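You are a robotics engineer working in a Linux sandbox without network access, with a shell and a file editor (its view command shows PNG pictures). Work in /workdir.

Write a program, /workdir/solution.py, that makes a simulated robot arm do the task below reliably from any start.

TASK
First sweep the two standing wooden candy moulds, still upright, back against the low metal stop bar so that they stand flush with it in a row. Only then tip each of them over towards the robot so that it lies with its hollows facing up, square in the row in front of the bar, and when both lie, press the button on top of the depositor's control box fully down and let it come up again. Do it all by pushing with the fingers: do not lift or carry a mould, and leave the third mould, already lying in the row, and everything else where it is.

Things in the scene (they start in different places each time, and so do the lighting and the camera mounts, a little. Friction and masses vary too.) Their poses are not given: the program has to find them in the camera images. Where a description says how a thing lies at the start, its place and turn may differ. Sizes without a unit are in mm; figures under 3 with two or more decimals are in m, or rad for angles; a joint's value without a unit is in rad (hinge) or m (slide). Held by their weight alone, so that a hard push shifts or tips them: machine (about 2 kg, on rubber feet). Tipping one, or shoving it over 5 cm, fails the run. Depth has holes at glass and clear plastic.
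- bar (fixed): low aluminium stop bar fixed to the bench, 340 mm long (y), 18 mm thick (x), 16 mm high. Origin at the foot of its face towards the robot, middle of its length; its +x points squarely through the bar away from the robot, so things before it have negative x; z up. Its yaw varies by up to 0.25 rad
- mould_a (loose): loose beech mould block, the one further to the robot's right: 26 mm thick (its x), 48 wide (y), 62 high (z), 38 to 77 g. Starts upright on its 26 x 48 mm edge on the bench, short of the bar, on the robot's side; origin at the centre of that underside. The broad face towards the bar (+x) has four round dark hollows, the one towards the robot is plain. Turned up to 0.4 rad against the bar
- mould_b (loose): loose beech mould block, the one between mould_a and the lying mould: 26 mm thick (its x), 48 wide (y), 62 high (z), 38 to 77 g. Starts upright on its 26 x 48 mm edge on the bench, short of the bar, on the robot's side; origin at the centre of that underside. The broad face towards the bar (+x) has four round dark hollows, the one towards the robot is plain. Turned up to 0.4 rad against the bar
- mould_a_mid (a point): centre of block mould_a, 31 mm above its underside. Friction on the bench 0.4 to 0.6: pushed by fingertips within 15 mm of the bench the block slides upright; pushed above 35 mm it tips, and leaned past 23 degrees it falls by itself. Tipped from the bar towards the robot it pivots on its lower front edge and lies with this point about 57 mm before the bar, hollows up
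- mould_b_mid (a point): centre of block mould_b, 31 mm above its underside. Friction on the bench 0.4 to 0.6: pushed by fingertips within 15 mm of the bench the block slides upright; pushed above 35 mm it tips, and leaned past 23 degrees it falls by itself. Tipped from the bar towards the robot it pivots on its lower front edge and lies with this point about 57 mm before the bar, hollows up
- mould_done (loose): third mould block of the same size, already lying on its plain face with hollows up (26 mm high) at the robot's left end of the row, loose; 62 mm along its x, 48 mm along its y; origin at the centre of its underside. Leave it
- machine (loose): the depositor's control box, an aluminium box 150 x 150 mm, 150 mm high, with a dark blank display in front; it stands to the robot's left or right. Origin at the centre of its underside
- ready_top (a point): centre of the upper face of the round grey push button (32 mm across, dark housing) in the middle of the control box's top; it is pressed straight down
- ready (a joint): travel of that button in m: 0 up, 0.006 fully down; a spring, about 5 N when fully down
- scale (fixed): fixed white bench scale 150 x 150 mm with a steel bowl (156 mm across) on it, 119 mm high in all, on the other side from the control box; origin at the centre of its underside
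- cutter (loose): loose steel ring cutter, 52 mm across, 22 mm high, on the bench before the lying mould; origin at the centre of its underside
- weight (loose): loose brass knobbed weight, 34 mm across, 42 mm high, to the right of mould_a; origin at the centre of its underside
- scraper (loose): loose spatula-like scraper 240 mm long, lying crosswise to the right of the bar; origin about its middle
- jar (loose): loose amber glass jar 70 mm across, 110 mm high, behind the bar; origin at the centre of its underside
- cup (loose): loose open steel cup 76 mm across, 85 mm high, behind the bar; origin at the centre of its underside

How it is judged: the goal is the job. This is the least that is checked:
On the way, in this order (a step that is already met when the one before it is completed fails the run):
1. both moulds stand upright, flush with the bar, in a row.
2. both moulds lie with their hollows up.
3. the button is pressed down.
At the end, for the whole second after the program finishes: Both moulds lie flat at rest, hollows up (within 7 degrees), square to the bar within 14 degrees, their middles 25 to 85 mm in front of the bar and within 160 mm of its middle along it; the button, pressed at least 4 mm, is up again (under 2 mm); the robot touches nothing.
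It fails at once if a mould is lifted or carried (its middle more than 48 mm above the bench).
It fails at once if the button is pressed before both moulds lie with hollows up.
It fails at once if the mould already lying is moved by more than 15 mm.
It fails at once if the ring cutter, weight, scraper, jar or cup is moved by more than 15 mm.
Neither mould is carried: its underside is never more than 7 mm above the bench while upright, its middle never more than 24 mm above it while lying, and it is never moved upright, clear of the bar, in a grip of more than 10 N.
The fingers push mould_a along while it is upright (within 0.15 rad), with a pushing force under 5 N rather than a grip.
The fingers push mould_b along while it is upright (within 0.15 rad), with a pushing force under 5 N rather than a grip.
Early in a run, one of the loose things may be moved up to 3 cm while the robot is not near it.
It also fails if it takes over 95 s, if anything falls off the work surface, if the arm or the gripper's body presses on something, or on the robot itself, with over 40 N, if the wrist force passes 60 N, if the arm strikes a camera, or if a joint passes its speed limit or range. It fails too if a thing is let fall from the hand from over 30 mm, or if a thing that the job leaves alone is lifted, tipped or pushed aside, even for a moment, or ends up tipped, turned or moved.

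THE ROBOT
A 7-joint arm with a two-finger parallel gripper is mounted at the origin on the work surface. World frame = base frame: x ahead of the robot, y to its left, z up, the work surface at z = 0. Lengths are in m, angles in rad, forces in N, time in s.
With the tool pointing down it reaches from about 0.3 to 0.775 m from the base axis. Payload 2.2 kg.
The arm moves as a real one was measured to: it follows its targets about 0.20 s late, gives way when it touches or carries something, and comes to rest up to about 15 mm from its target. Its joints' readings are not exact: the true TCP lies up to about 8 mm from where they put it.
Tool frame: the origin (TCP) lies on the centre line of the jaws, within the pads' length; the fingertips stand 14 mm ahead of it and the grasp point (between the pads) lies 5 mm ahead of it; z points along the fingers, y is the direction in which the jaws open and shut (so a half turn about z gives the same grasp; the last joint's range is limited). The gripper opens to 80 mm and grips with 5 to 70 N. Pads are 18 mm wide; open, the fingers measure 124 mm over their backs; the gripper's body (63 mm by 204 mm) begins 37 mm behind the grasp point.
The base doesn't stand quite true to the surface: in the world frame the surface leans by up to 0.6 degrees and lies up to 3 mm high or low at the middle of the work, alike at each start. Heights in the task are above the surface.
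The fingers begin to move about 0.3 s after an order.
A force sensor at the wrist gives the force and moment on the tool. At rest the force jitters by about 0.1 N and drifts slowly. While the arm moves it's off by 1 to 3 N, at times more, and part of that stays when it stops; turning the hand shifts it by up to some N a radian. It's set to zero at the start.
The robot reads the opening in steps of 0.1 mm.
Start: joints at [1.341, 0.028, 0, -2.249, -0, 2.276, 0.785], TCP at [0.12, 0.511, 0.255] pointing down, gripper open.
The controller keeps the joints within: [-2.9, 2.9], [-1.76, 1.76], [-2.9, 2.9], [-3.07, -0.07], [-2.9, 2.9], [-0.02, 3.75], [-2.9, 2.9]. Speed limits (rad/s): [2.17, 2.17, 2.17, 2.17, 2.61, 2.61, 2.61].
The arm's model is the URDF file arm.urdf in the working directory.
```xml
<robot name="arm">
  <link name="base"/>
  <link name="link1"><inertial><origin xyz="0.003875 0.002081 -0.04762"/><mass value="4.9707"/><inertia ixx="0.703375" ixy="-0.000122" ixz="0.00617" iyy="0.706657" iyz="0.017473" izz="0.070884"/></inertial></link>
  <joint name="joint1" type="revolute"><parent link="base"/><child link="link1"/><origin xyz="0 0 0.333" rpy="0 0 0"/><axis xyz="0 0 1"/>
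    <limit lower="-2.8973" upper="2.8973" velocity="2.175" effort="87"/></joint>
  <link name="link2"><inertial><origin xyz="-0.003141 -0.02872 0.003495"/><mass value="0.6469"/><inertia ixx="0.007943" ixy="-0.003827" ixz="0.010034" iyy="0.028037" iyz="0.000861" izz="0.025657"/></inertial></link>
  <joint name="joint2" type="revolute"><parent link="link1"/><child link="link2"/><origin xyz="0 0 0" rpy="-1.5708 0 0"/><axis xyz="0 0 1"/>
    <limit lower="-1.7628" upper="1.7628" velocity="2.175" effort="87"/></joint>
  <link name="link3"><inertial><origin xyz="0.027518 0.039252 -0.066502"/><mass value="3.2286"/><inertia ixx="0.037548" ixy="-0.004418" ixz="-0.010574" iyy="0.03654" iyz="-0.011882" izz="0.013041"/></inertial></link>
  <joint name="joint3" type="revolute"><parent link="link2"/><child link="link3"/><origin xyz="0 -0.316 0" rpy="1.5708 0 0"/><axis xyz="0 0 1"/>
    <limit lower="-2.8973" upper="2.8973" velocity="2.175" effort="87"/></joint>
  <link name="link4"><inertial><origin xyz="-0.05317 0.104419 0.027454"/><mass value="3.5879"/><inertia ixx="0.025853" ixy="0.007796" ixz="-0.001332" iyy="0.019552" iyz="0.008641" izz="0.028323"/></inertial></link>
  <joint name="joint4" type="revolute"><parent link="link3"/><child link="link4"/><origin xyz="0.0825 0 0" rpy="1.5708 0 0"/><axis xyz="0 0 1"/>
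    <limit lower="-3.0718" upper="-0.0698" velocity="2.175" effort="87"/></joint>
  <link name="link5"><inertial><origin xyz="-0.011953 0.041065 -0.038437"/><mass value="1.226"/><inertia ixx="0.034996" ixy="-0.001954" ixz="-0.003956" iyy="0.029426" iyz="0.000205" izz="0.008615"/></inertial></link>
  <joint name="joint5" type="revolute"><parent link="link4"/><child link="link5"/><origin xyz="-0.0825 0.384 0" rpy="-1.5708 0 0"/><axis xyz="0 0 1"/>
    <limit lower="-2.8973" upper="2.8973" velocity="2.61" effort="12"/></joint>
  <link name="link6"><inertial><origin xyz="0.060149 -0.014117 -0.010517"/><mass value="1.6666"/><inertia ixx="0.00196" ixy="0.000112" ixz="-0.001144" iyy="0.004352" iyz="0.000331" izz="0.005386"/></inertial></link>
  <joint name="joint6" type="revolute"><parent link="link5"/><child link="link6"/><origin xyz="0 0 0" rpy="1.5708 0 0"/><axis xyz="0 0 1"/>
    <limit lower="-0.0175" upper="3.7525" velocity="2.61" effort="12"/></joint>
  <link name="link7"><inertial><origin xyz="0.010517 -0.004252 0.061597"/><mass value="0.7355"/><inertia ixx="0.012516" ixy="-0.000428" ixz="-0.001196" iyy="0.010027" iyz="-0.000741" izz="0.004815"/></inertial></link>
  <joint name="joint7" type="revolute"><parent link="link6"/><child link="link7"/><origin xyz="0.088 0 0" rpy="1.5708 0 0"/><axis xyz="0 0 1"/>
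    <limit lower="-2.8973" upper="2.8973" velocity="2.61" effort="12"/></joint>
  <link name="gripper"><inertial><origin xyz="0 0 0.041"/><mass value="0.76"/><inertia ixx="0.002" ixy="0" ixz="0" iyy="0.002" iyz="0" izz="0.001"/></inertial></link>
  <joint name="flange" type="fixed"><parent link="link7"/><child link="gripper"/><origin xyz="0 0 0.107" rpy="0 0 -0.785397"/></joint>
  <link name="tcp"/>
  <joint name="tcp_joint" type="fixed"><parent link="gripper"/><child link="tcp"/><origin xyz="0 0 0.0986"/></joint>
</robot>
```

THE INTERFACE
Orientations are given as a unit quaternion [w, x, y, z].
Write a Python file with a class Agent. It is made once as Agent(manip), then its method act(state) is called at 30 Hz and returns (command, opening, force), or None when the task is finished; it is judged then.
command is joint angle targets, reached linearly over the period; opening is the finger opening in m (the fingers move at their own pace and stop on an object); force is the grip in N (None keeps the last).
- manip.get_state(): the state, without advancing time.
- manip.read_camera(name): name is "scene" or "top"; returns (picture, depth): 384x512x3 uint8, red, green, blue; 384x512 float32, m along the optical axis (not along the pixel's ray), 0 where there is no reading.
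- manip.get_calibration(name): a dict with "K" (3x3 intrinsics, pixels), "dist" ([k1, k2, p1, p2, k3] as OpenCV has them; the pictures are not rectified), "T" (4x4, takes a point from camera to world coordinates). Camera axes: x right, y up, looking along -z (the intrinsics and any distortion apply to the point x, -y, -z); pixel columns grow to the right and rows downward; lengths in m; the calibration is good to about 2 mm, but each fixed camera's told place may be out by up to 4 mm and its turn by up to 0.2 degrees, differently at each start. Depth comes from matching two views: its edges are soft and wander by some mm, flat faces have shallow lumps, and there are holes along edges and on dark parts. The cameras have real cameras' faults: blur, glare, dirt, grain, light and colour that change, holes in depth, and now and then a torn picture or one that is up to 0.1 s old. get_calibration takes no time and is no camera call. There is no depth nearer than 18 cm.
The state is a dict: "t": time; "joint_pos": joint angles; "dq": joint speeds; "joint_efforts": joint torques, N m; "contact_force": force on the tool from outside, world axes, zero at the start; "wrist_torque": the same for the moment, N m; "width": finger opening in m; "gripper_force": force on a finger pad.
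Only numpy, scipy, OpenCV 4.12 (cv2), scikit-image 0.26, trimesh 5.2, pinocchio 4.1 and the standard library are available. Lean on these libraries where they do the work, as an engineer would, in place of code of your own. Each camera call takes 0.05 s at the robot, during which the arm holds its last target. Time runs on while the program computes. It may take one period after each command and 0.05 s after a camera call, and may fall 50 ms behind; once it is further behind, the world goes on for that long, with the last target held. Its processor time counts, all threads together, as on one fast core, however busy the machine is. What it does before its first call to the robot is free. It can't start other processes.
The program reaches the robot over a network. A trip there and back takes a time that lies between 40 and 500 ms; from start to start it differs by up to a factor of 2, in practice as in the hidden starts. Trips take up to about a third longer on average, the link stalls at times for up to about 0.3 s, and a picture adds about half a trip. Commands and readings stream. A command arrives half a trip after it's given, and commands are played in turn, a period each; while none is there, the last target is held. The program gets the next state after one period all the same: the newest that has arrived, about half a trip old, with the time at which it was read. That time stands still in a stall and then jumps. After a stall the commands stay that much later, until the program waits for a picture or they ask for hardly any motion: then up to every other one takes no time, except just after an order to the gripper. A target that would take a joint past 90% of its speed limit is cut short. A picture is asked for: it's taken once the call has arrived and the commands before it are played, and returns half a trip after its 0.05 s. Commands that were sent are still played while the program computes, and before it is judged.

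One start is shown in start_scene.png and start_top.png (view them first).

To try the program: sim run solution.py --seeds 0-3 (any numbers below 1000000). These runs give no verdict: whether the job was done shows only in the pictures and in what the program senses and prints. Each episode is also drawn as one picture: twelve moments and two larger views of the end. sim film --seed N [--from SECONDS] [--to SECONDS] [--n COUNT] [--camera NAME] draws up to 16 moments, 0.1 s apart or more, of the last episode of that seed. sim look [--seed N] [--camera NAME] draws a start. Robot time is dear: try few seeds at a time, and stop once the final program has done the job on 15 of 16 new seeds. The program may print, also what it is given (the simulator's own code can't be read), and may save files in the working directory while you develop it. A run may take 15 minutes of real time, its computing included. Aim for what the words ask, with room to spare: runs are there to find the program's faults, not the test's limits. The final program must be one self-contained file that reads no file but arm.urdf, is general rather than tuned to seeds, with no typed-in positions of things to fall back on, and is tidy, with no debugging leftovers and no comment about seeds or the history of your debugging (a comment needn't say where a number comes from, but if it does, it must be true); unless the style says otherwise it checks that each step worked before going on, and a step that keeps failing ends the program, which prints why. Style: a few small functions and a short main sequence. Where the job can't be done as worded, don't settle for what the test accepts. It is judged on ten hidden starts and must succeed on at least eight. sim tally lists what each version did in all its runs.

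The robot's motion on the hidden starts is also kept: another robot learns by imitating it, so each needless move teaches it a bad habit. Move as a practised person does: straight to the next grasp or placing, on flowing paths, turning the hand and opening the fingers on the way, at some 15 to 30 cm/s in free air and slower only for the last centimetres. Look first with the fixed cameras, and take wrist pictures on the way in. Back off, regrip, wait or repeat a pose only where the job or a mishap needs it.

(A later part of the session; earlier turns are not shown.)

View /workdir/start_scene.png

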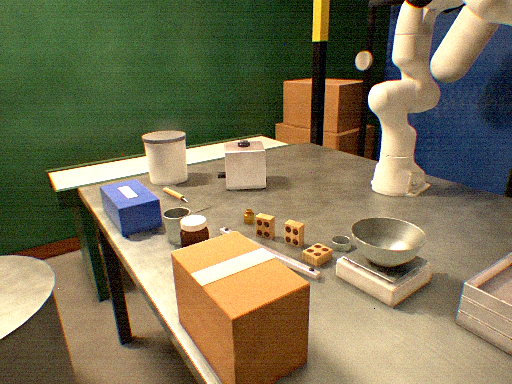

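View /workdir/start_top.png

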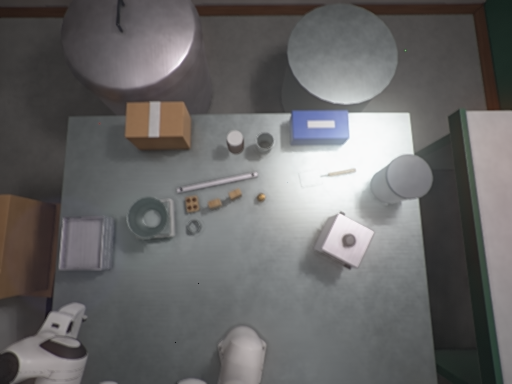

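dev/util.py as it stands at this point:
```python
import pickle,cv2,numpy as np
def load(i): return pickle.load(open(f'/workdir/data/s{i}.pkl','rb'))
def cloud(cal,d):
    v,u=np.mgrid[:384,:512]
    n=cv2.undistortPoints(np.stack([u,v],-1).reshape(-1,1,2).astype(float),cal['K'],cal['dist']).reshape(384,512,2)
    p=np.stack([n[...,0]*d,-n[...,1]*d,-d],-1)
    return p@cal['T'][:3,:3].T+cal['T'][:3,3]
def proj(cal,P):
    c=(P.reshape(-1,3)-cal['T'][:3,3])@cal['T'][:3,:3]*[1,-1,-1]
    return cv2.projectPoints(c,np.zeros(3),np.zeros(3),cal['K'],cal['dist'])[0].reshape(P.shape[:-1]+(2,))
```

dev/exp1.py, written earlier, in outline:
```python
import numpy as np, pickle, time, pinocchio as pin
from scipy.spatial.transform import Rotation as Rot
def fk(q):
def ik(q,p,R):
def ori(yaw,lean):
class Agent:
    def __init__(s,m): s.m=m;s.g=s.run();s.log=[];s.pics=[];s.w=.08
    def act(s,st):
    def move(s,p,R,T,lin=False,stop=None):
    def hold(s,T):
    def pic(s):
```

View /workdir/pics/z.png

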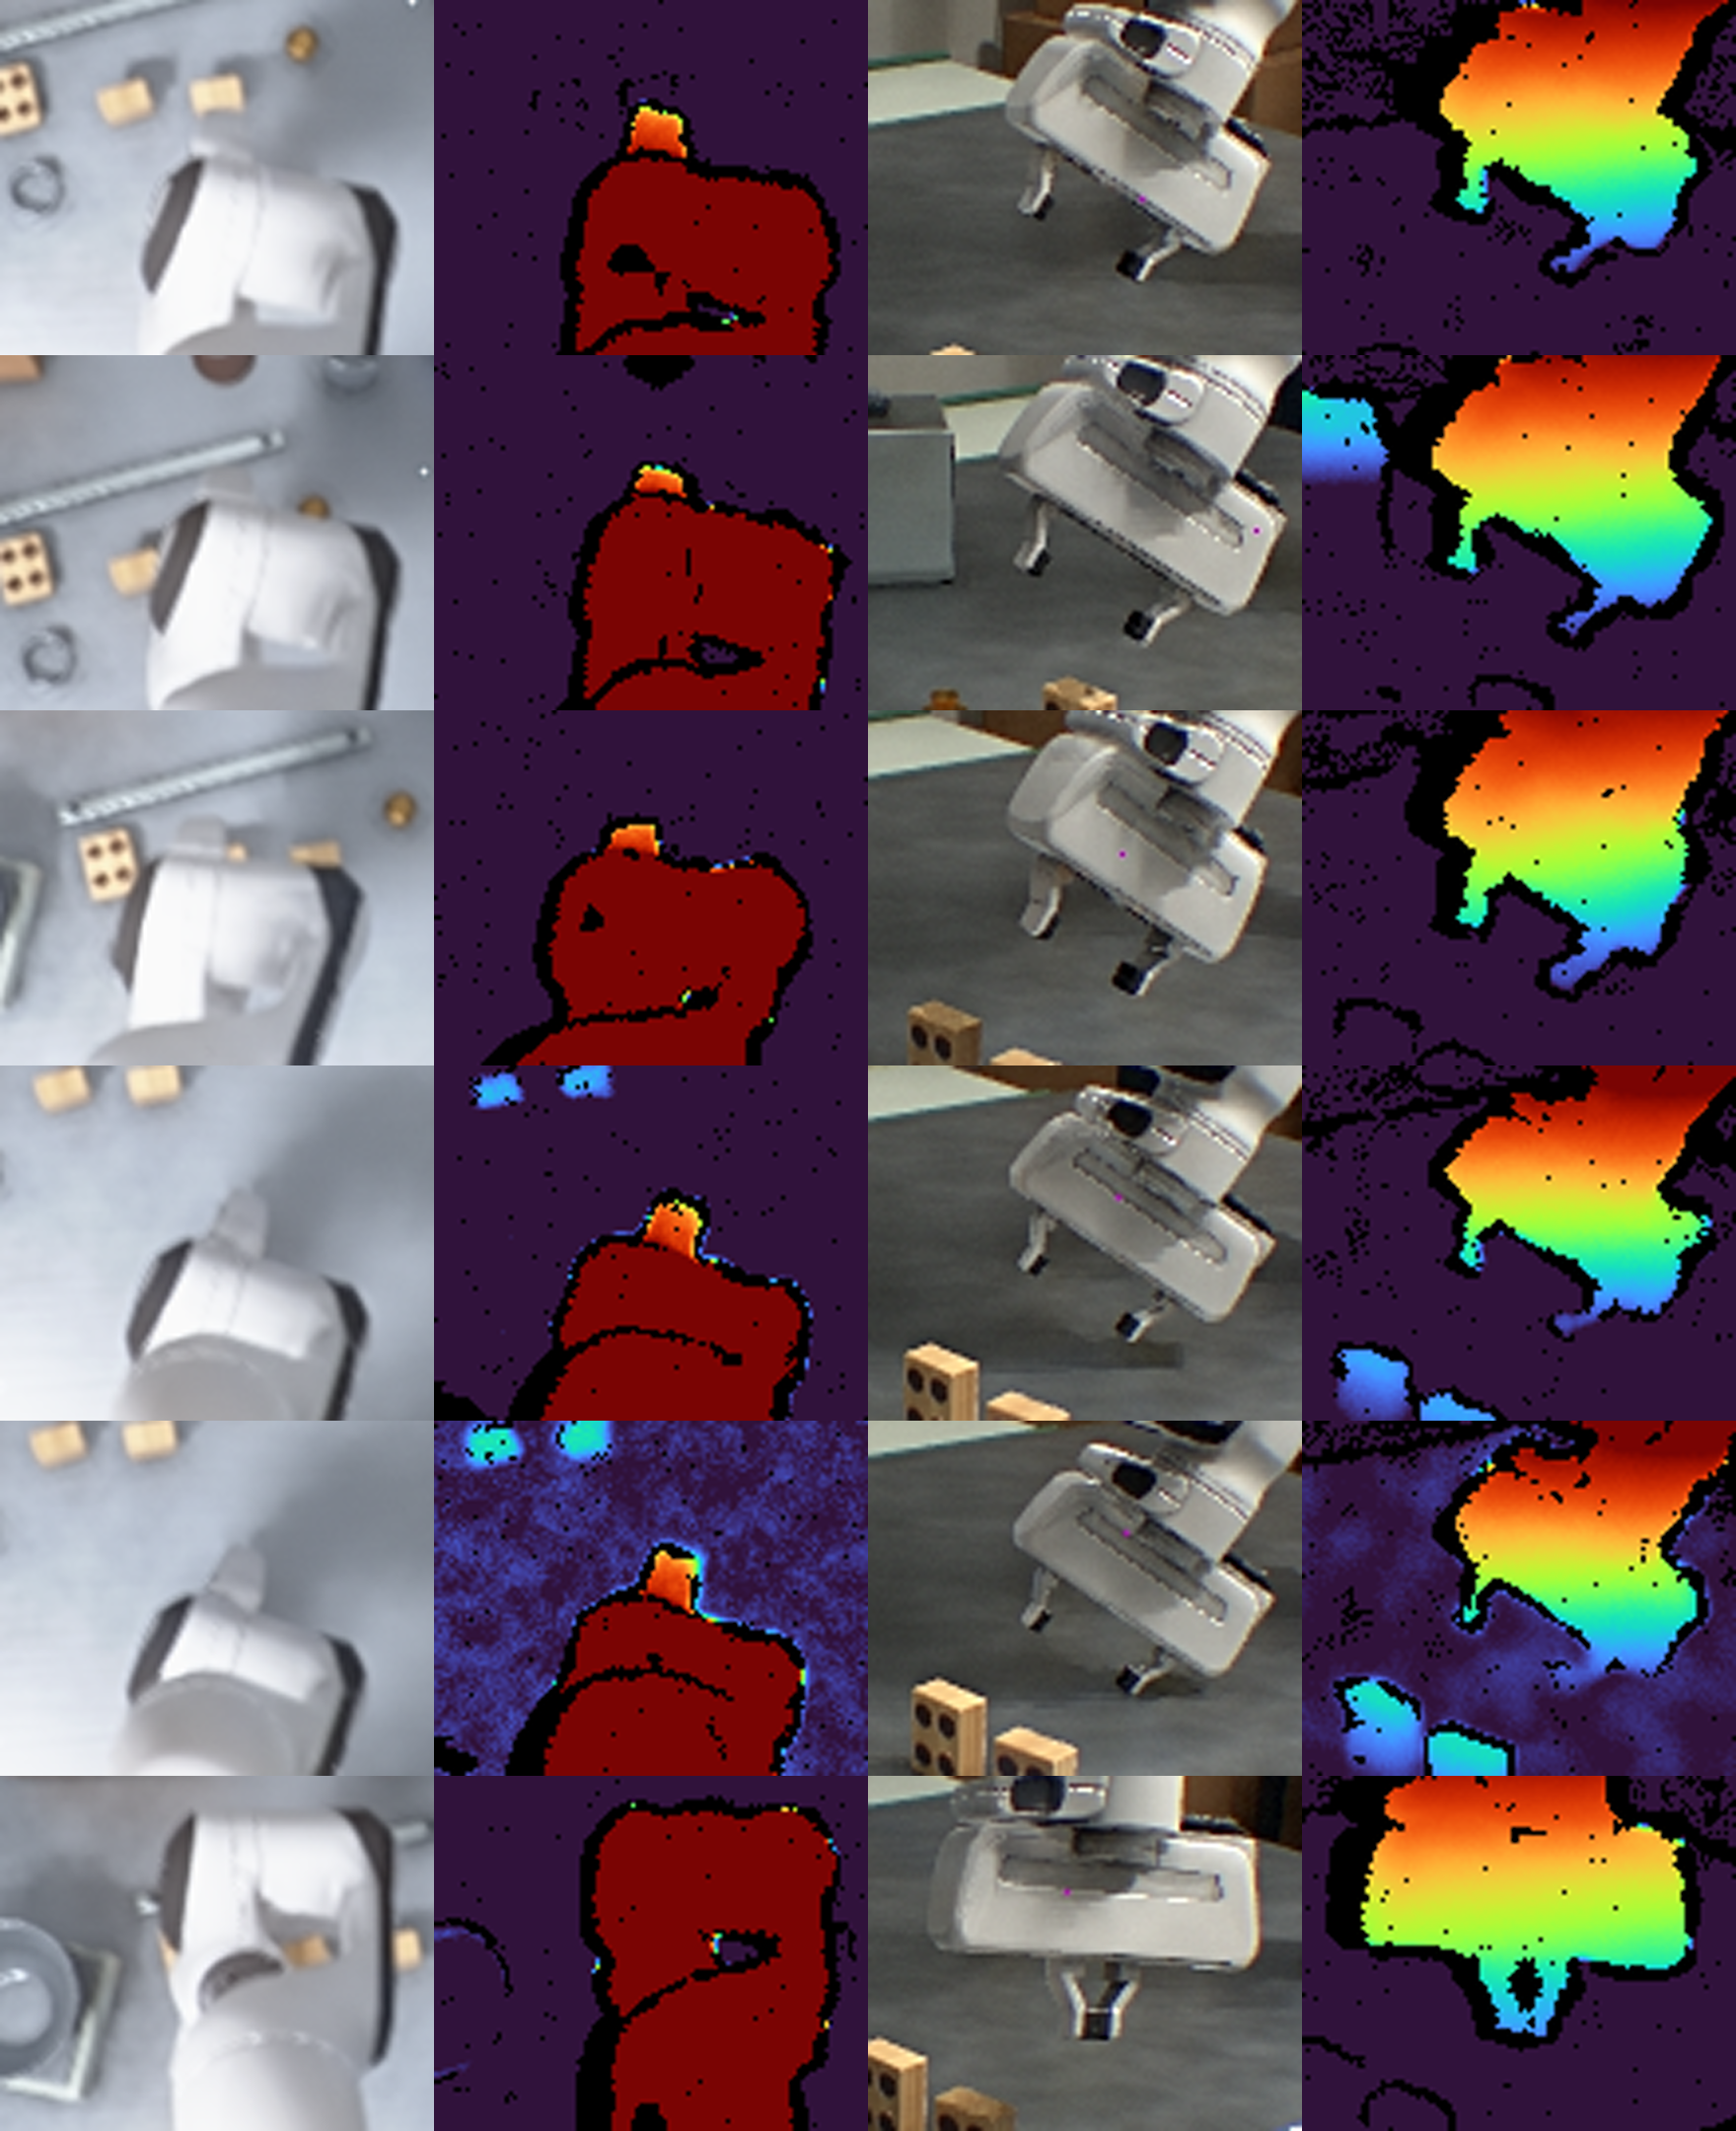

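```bash
cd /workdir; cat > dev/a2.py <<'E'
from util import *
from exp1 import *
import sys
np.set_printoptions(precision=3,suppress=True,linewidth=200)
d=pickle.load(open(sys.argv[1],'rb'))
C=np.array([c for c,s in d['log']]);Q=np.array([s['joint_pos'] for c,s in d['log']]);V=np.array([s['dq'] for c,s in d['log']]);t=np.array([s['t'] for c,s in d['log']])
F=np.array([s['contact_force'] for c,s in d['log']])
C=np.clip(C,M.lowerPositionLimit,M.upperPositionLimit)
print(C[[130,200,490]]);print(np.diff(t)[:60])
A=np.gradient(V,axis=0)*30
for k in range(3,8):
  print('delay',k)
  for j in range(7):
    e=C[:-k,j]-Q[k:,j];v=V[k:,j];ok=(abs(v)>.015)&(F[k:,2]<3)&(np.arange(len(v))<600)
    X=np.c_[v,np.sign(v),np.ones_like(v),A[k:,j]][ok];b=np.linalg.lstsq(X,e[ok],rcond=None)[0]
    print(j,b,'%.4f'%np.std(X@b-e[ok]),ok.sum())
E
python dev/a2.py data/e1.pkl
cat > dev/a3.py <<'E'
from exp1 import *
from scipy.optimize import least_squares
np.set_printoptions(precision=2,suppress=True,linewidth=200)
rng=np.random.default_rng(0)
for p,yaw in [([.45,0,.045],0),([.62,0,.045],0),([.47,.1,.045],-.25),([.47,-.1,.045],.25)]:
  print(p,yaw)
  R=ori(yaw,.63)
  for q7 in np.arange(-2.8,2.81,.35):
    best=None
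    for k in range(6):
      def f(x):
        pp,RR=fk(np.r_[x,q7]);return np.r_[pp-p,.3*pin.log3(R@RR.T)]
      lo,hi=M.lowerPositionLimit[:6].copy(),M.upperPositionLimit[:6];lo[1]=0
      r=least_squares(f,np.clip(np.array([0,.4,0,-2.4,0,2.8])+rng.normal(size=6)*[.5,.1,.5,.1,1.5,.3],lo+.01,hi-.01),bounds=(lo,hi))
      if r.cost<1e-9 and(best is None or abs(r.x[2])<abs(best[2])):best=np.r_[r.x,q7]
    if best is not None:
      J=pin.computeFrameJacobian(M,D,best,F,pin.LOCAL_WORLD_ALIGNED);J[3:]*=.3
      print('  ',best,'%.3f'%np.linalg.svd(J)[1][-1])
E
python dev/a3.py
```

```text
[[-0.081  0.176  0.069 -2.371 -2.897  3.106  2.288]
 [-0.009  0.413  0.002 -1.999 -2.897  3.241  2.313]
 [-0.099  0.248 -0.014 -2.588 -2.897  2.813  2.472]]
[0.467 0.033 0.033 0.025 0.042 0.033 0.033 0.042 0.017 0.033 0.042 0.033 0.042 0.033 0.033 0.025 0.033 0.033 0.042 0.033 0.033 0.025 0.033 0.033 0.033 0.033 0.033 0.033 0.033 0.042 0.025 0.    0.067
 0.025 0.042 0.033 0.033 0.033 0.042 0.025 0.033 0.033 0.025 0.05  0.033 0.017 0.042 0.042 0.025 0.042 0.025 0.033 0.033 0.033 0.033 0.033 0.042 0.025 0.033 0.042]
delay 3
0 [0.241 0.023 0.001 0.027] 0.0355 213
1 [ 0.335  0.024 -0.003  0.058] 0.0189 367
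2 [0.26  0.011 0.009 0.029] 0.0308 195
3 [0.337 0.023 0.006 0.048] 0.0185 366
4 [ 0.303  0.005 -0.005  0.026] 0.0845 147
5 [ 0.258  0.025 -0.001  0.036] 0.0166 296
6 [0.352 0.021 0.019 0.035] 0.0653 242
delay 4
0 [0.22  0.021 0.003 0.022] 0.0280 213
1 [ 0.319  0.023 -0.003  0.049] 0.0165 367
2 [0.242 0.011 0.009 0.023] 0.0252 195
3 [0.317 0.022 0.006 0.038] 0.0170 366
4 [0.287 0.002 0.003 0.02 ] 0.0727 147
5 [ 0.231  0.025 -0.001  0.03 ] 0.0154 296
6 [0.333 0.019 0.015 0.027] 0.0590 242
delay 5
0 [0.196 0.02  0.004 0.017] 0.0219 213
1 [ 0.301  0.022 -0.003  0.041] 0.0148 367
2 [0.221 0.011 0.009 0.018] 0.0211 195
3 [0.294 0.02  0.006 0.029] 0.0161 366
4 [ 0.267 -0.001  0.008  0.015] 0.0635 147
5 [ 0.202  0.025 -0.001  0.024] 0.0146 296
6 [0.311 0.017 0.012 0.02 ] 0.0544 242
delay 6
0 [0.17  0.019 0.005 0.012] 0.0178 213
1 [ 0.279  0.021 -0.003  0.032] 0.0137 367
2 [0.196 0.012 0.009 0.013] 0.0184 195
3 [0.268 0.019 0.006 0.02 ] 0.0156 366
4 [ 0.243 -0.003  0.012  0.01 ] 0.0571 147
5 [ 0.172  0.025 -0.002  0.018] 0.0142 296
6 [0.285 0.016 0.01  0.012] 0.0514 242
delay 7
0 [0.14  0.019 0.006 0.008] 0.0159 214
1 [ 0.254  0.02  -0.004  0.024] 0.0137 368
2 [0.167 0.012 0.009 0.008] 0.0168 196
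3 [0.24  0.018 0.006 0.012] 0.0154 367
4 [ 0.216 -0.004  0.015  0.005] 0.0534 147
5 [ 0.14   0.025 -0.001  0.014] 0.0147 297
6 [0.256 0.015 0.009 0.006] 0.0498 242
[0.45, 0, 0.045] 0
   [ 1.21  0.71 -0.96 -2.5   2.59  2.66 -2.8 ] 0.105
   [ 1.45  0.99 -1.09 -2.56  2.51  2.48 -2.45] 0.116
   [ 1.66  1.35 -1.14 -2.61  2.5   2.25 -2.1 ] 0.128
   [-1.56  1.16  1.13 -2.58 -2.49  2.37  0.7 ] 0.122
   [-1.34  0.84  1.03 -2.53 -2.54  2.58  1.05] 0.111
   [-1.07  0.61  0.86 -2.48 -2.66  2.72  1.4 ] 0.099
   [-0.74  0.47  0.61 -2.45 -2.82  2.8   1.75] 0.085
[0.62, 0, 0.045] 0
   [ 0.48  0.75 -0.38 -1.9   2.32  3.02 -2.8 ] 0.056
   [ 0.81  0.88 -0.72 -1.98  2.19  2.82 -2.45] 0.072
   [-0.45  0.84  0.62 -2.13  0.76  3.67 -1.75] 0.068
   [-0.28  0.76  0.39 -2.18  0.51  3.6  -1.4 ] 0.076
   [-0.12  0.72  0.17 -2.22  0.23  3.57 -1.05] 0.085
   [ 0.04  0.71 -0.05 -2.22 -0.07  3.57 -0.7 ] 0.088
   [ 0.19  0.73 -0.28 -2.2  -0.37  3.58 -0.35] 0.081
   [ 0.36  0.79 -0.5  -2.16 -0.64  3.63  0.  ] 0.072
   [ 0.54  0.91 -0.74 -2.09 -0.86  3.73  0.35] 0.067
   [-1.    1.02  0.91 -2.02 -2.18  2.67  0.7 ] 0.088
   [-0.64  0.79  0.54 -1.94 -2.24  2.93  1.05] 0.061
   [-0.36  0.73  0.27 -1.86 -2.42  3.07  1.4 ] 0.054
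   [-0.19  0.72  0.12 -1.81 -2.66  3.13  1.75] 0.060
   [ 0.13  0.72 -0.08 -1.79  2.79  3.15  2.8 ] 0.065
[0.47, 0.1, 0.045] -0.25
   [ 1.34  0.82 -0.84 -2.26  2.71  3.04 -2.45] 0.092
   [ 1.47  0.92 -0.91 -2.31  2.49  2.96 -2.1 ] 0.085
   [ 1.64  1.1  -1.   -2.37  2.31  2.82 -1.75] 0.086
   [ 0.85  0.64 -0.41 -2.62  0.39  3.7  -0.35] 0.085
   [ 1.07  0.71 -0.68 -2.64  0.08  3.67  0.  ] 0.105
   [ 1.22  0.82 -0.89 -2.64 -0.24  3.68  0.35] 0.120
   [ 1.33  0.96 -1.05 -2.6  -0.53  3.73  0.7 ] 0.102
   [-1.22  1.26  1.21 -2.55 -2.37  1.94  1.05] 0.151
   [-0.89  0.73  1.   -2.48 -2.24  2.35  1.4 ] 0.121
   [-0.18  0.43  0.35 -2.41 -2.25  2.7   1.75] 0.084
   [ 0.54  0.45 -0.33 -2.34 -2.39  2.9   2.1 ] 0.063
   [ 0.87  0.54 -0.61 -2.28 -2.59  3.01  2.45] 0.066
   [ 1.03  0.62 -0.72 -2.24 -2.83  3.06  2.8 ] 0.082
[0.47, -0.1, 0.045] 0.25
   [ 1.08  0.98 -1.14 -2.51  2.29  2.15 -2.8 ] 0.137
   [-1.28  0.89  0.98 -2.62  0.39  3.7  -2.1 ] 0.111
   [-1.15  0.76  0.79 -2.64  0.08  3.67 -1.75] 0.116
   [-0.97  0.67  0.56 -2.64 -0.23  3.68 -1.4 ] 0.094
   [-0.71  0.61  0.25 -2.6  -0.53  3.73 -1.05] 0.078
   [-1.74  1.24  1.06 -2.41 -2.25  2.69  0.  ] 0.092
   [-1.55  1.    0.95 -2.34 -2.39  2.9   0.35] 0.084
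   [-1.4   0.87  0.87 -2.28 -2.59  3.01  0.7 ] 0.088
   [-1.29  0.78  0.82 -2.24 -2.83  3.06  1.05] 0.095
   [-0.95  0.58  0.67 -2.26  2.7   3.04  2.1 ] 0.073
   [-0.72  0.49  0.49 -2.31  2.48  2.96  2.45] 0.061
   [-0.21  0.41  0.02 -2.37  2.3   2.81  2.8 ] 0.071
```

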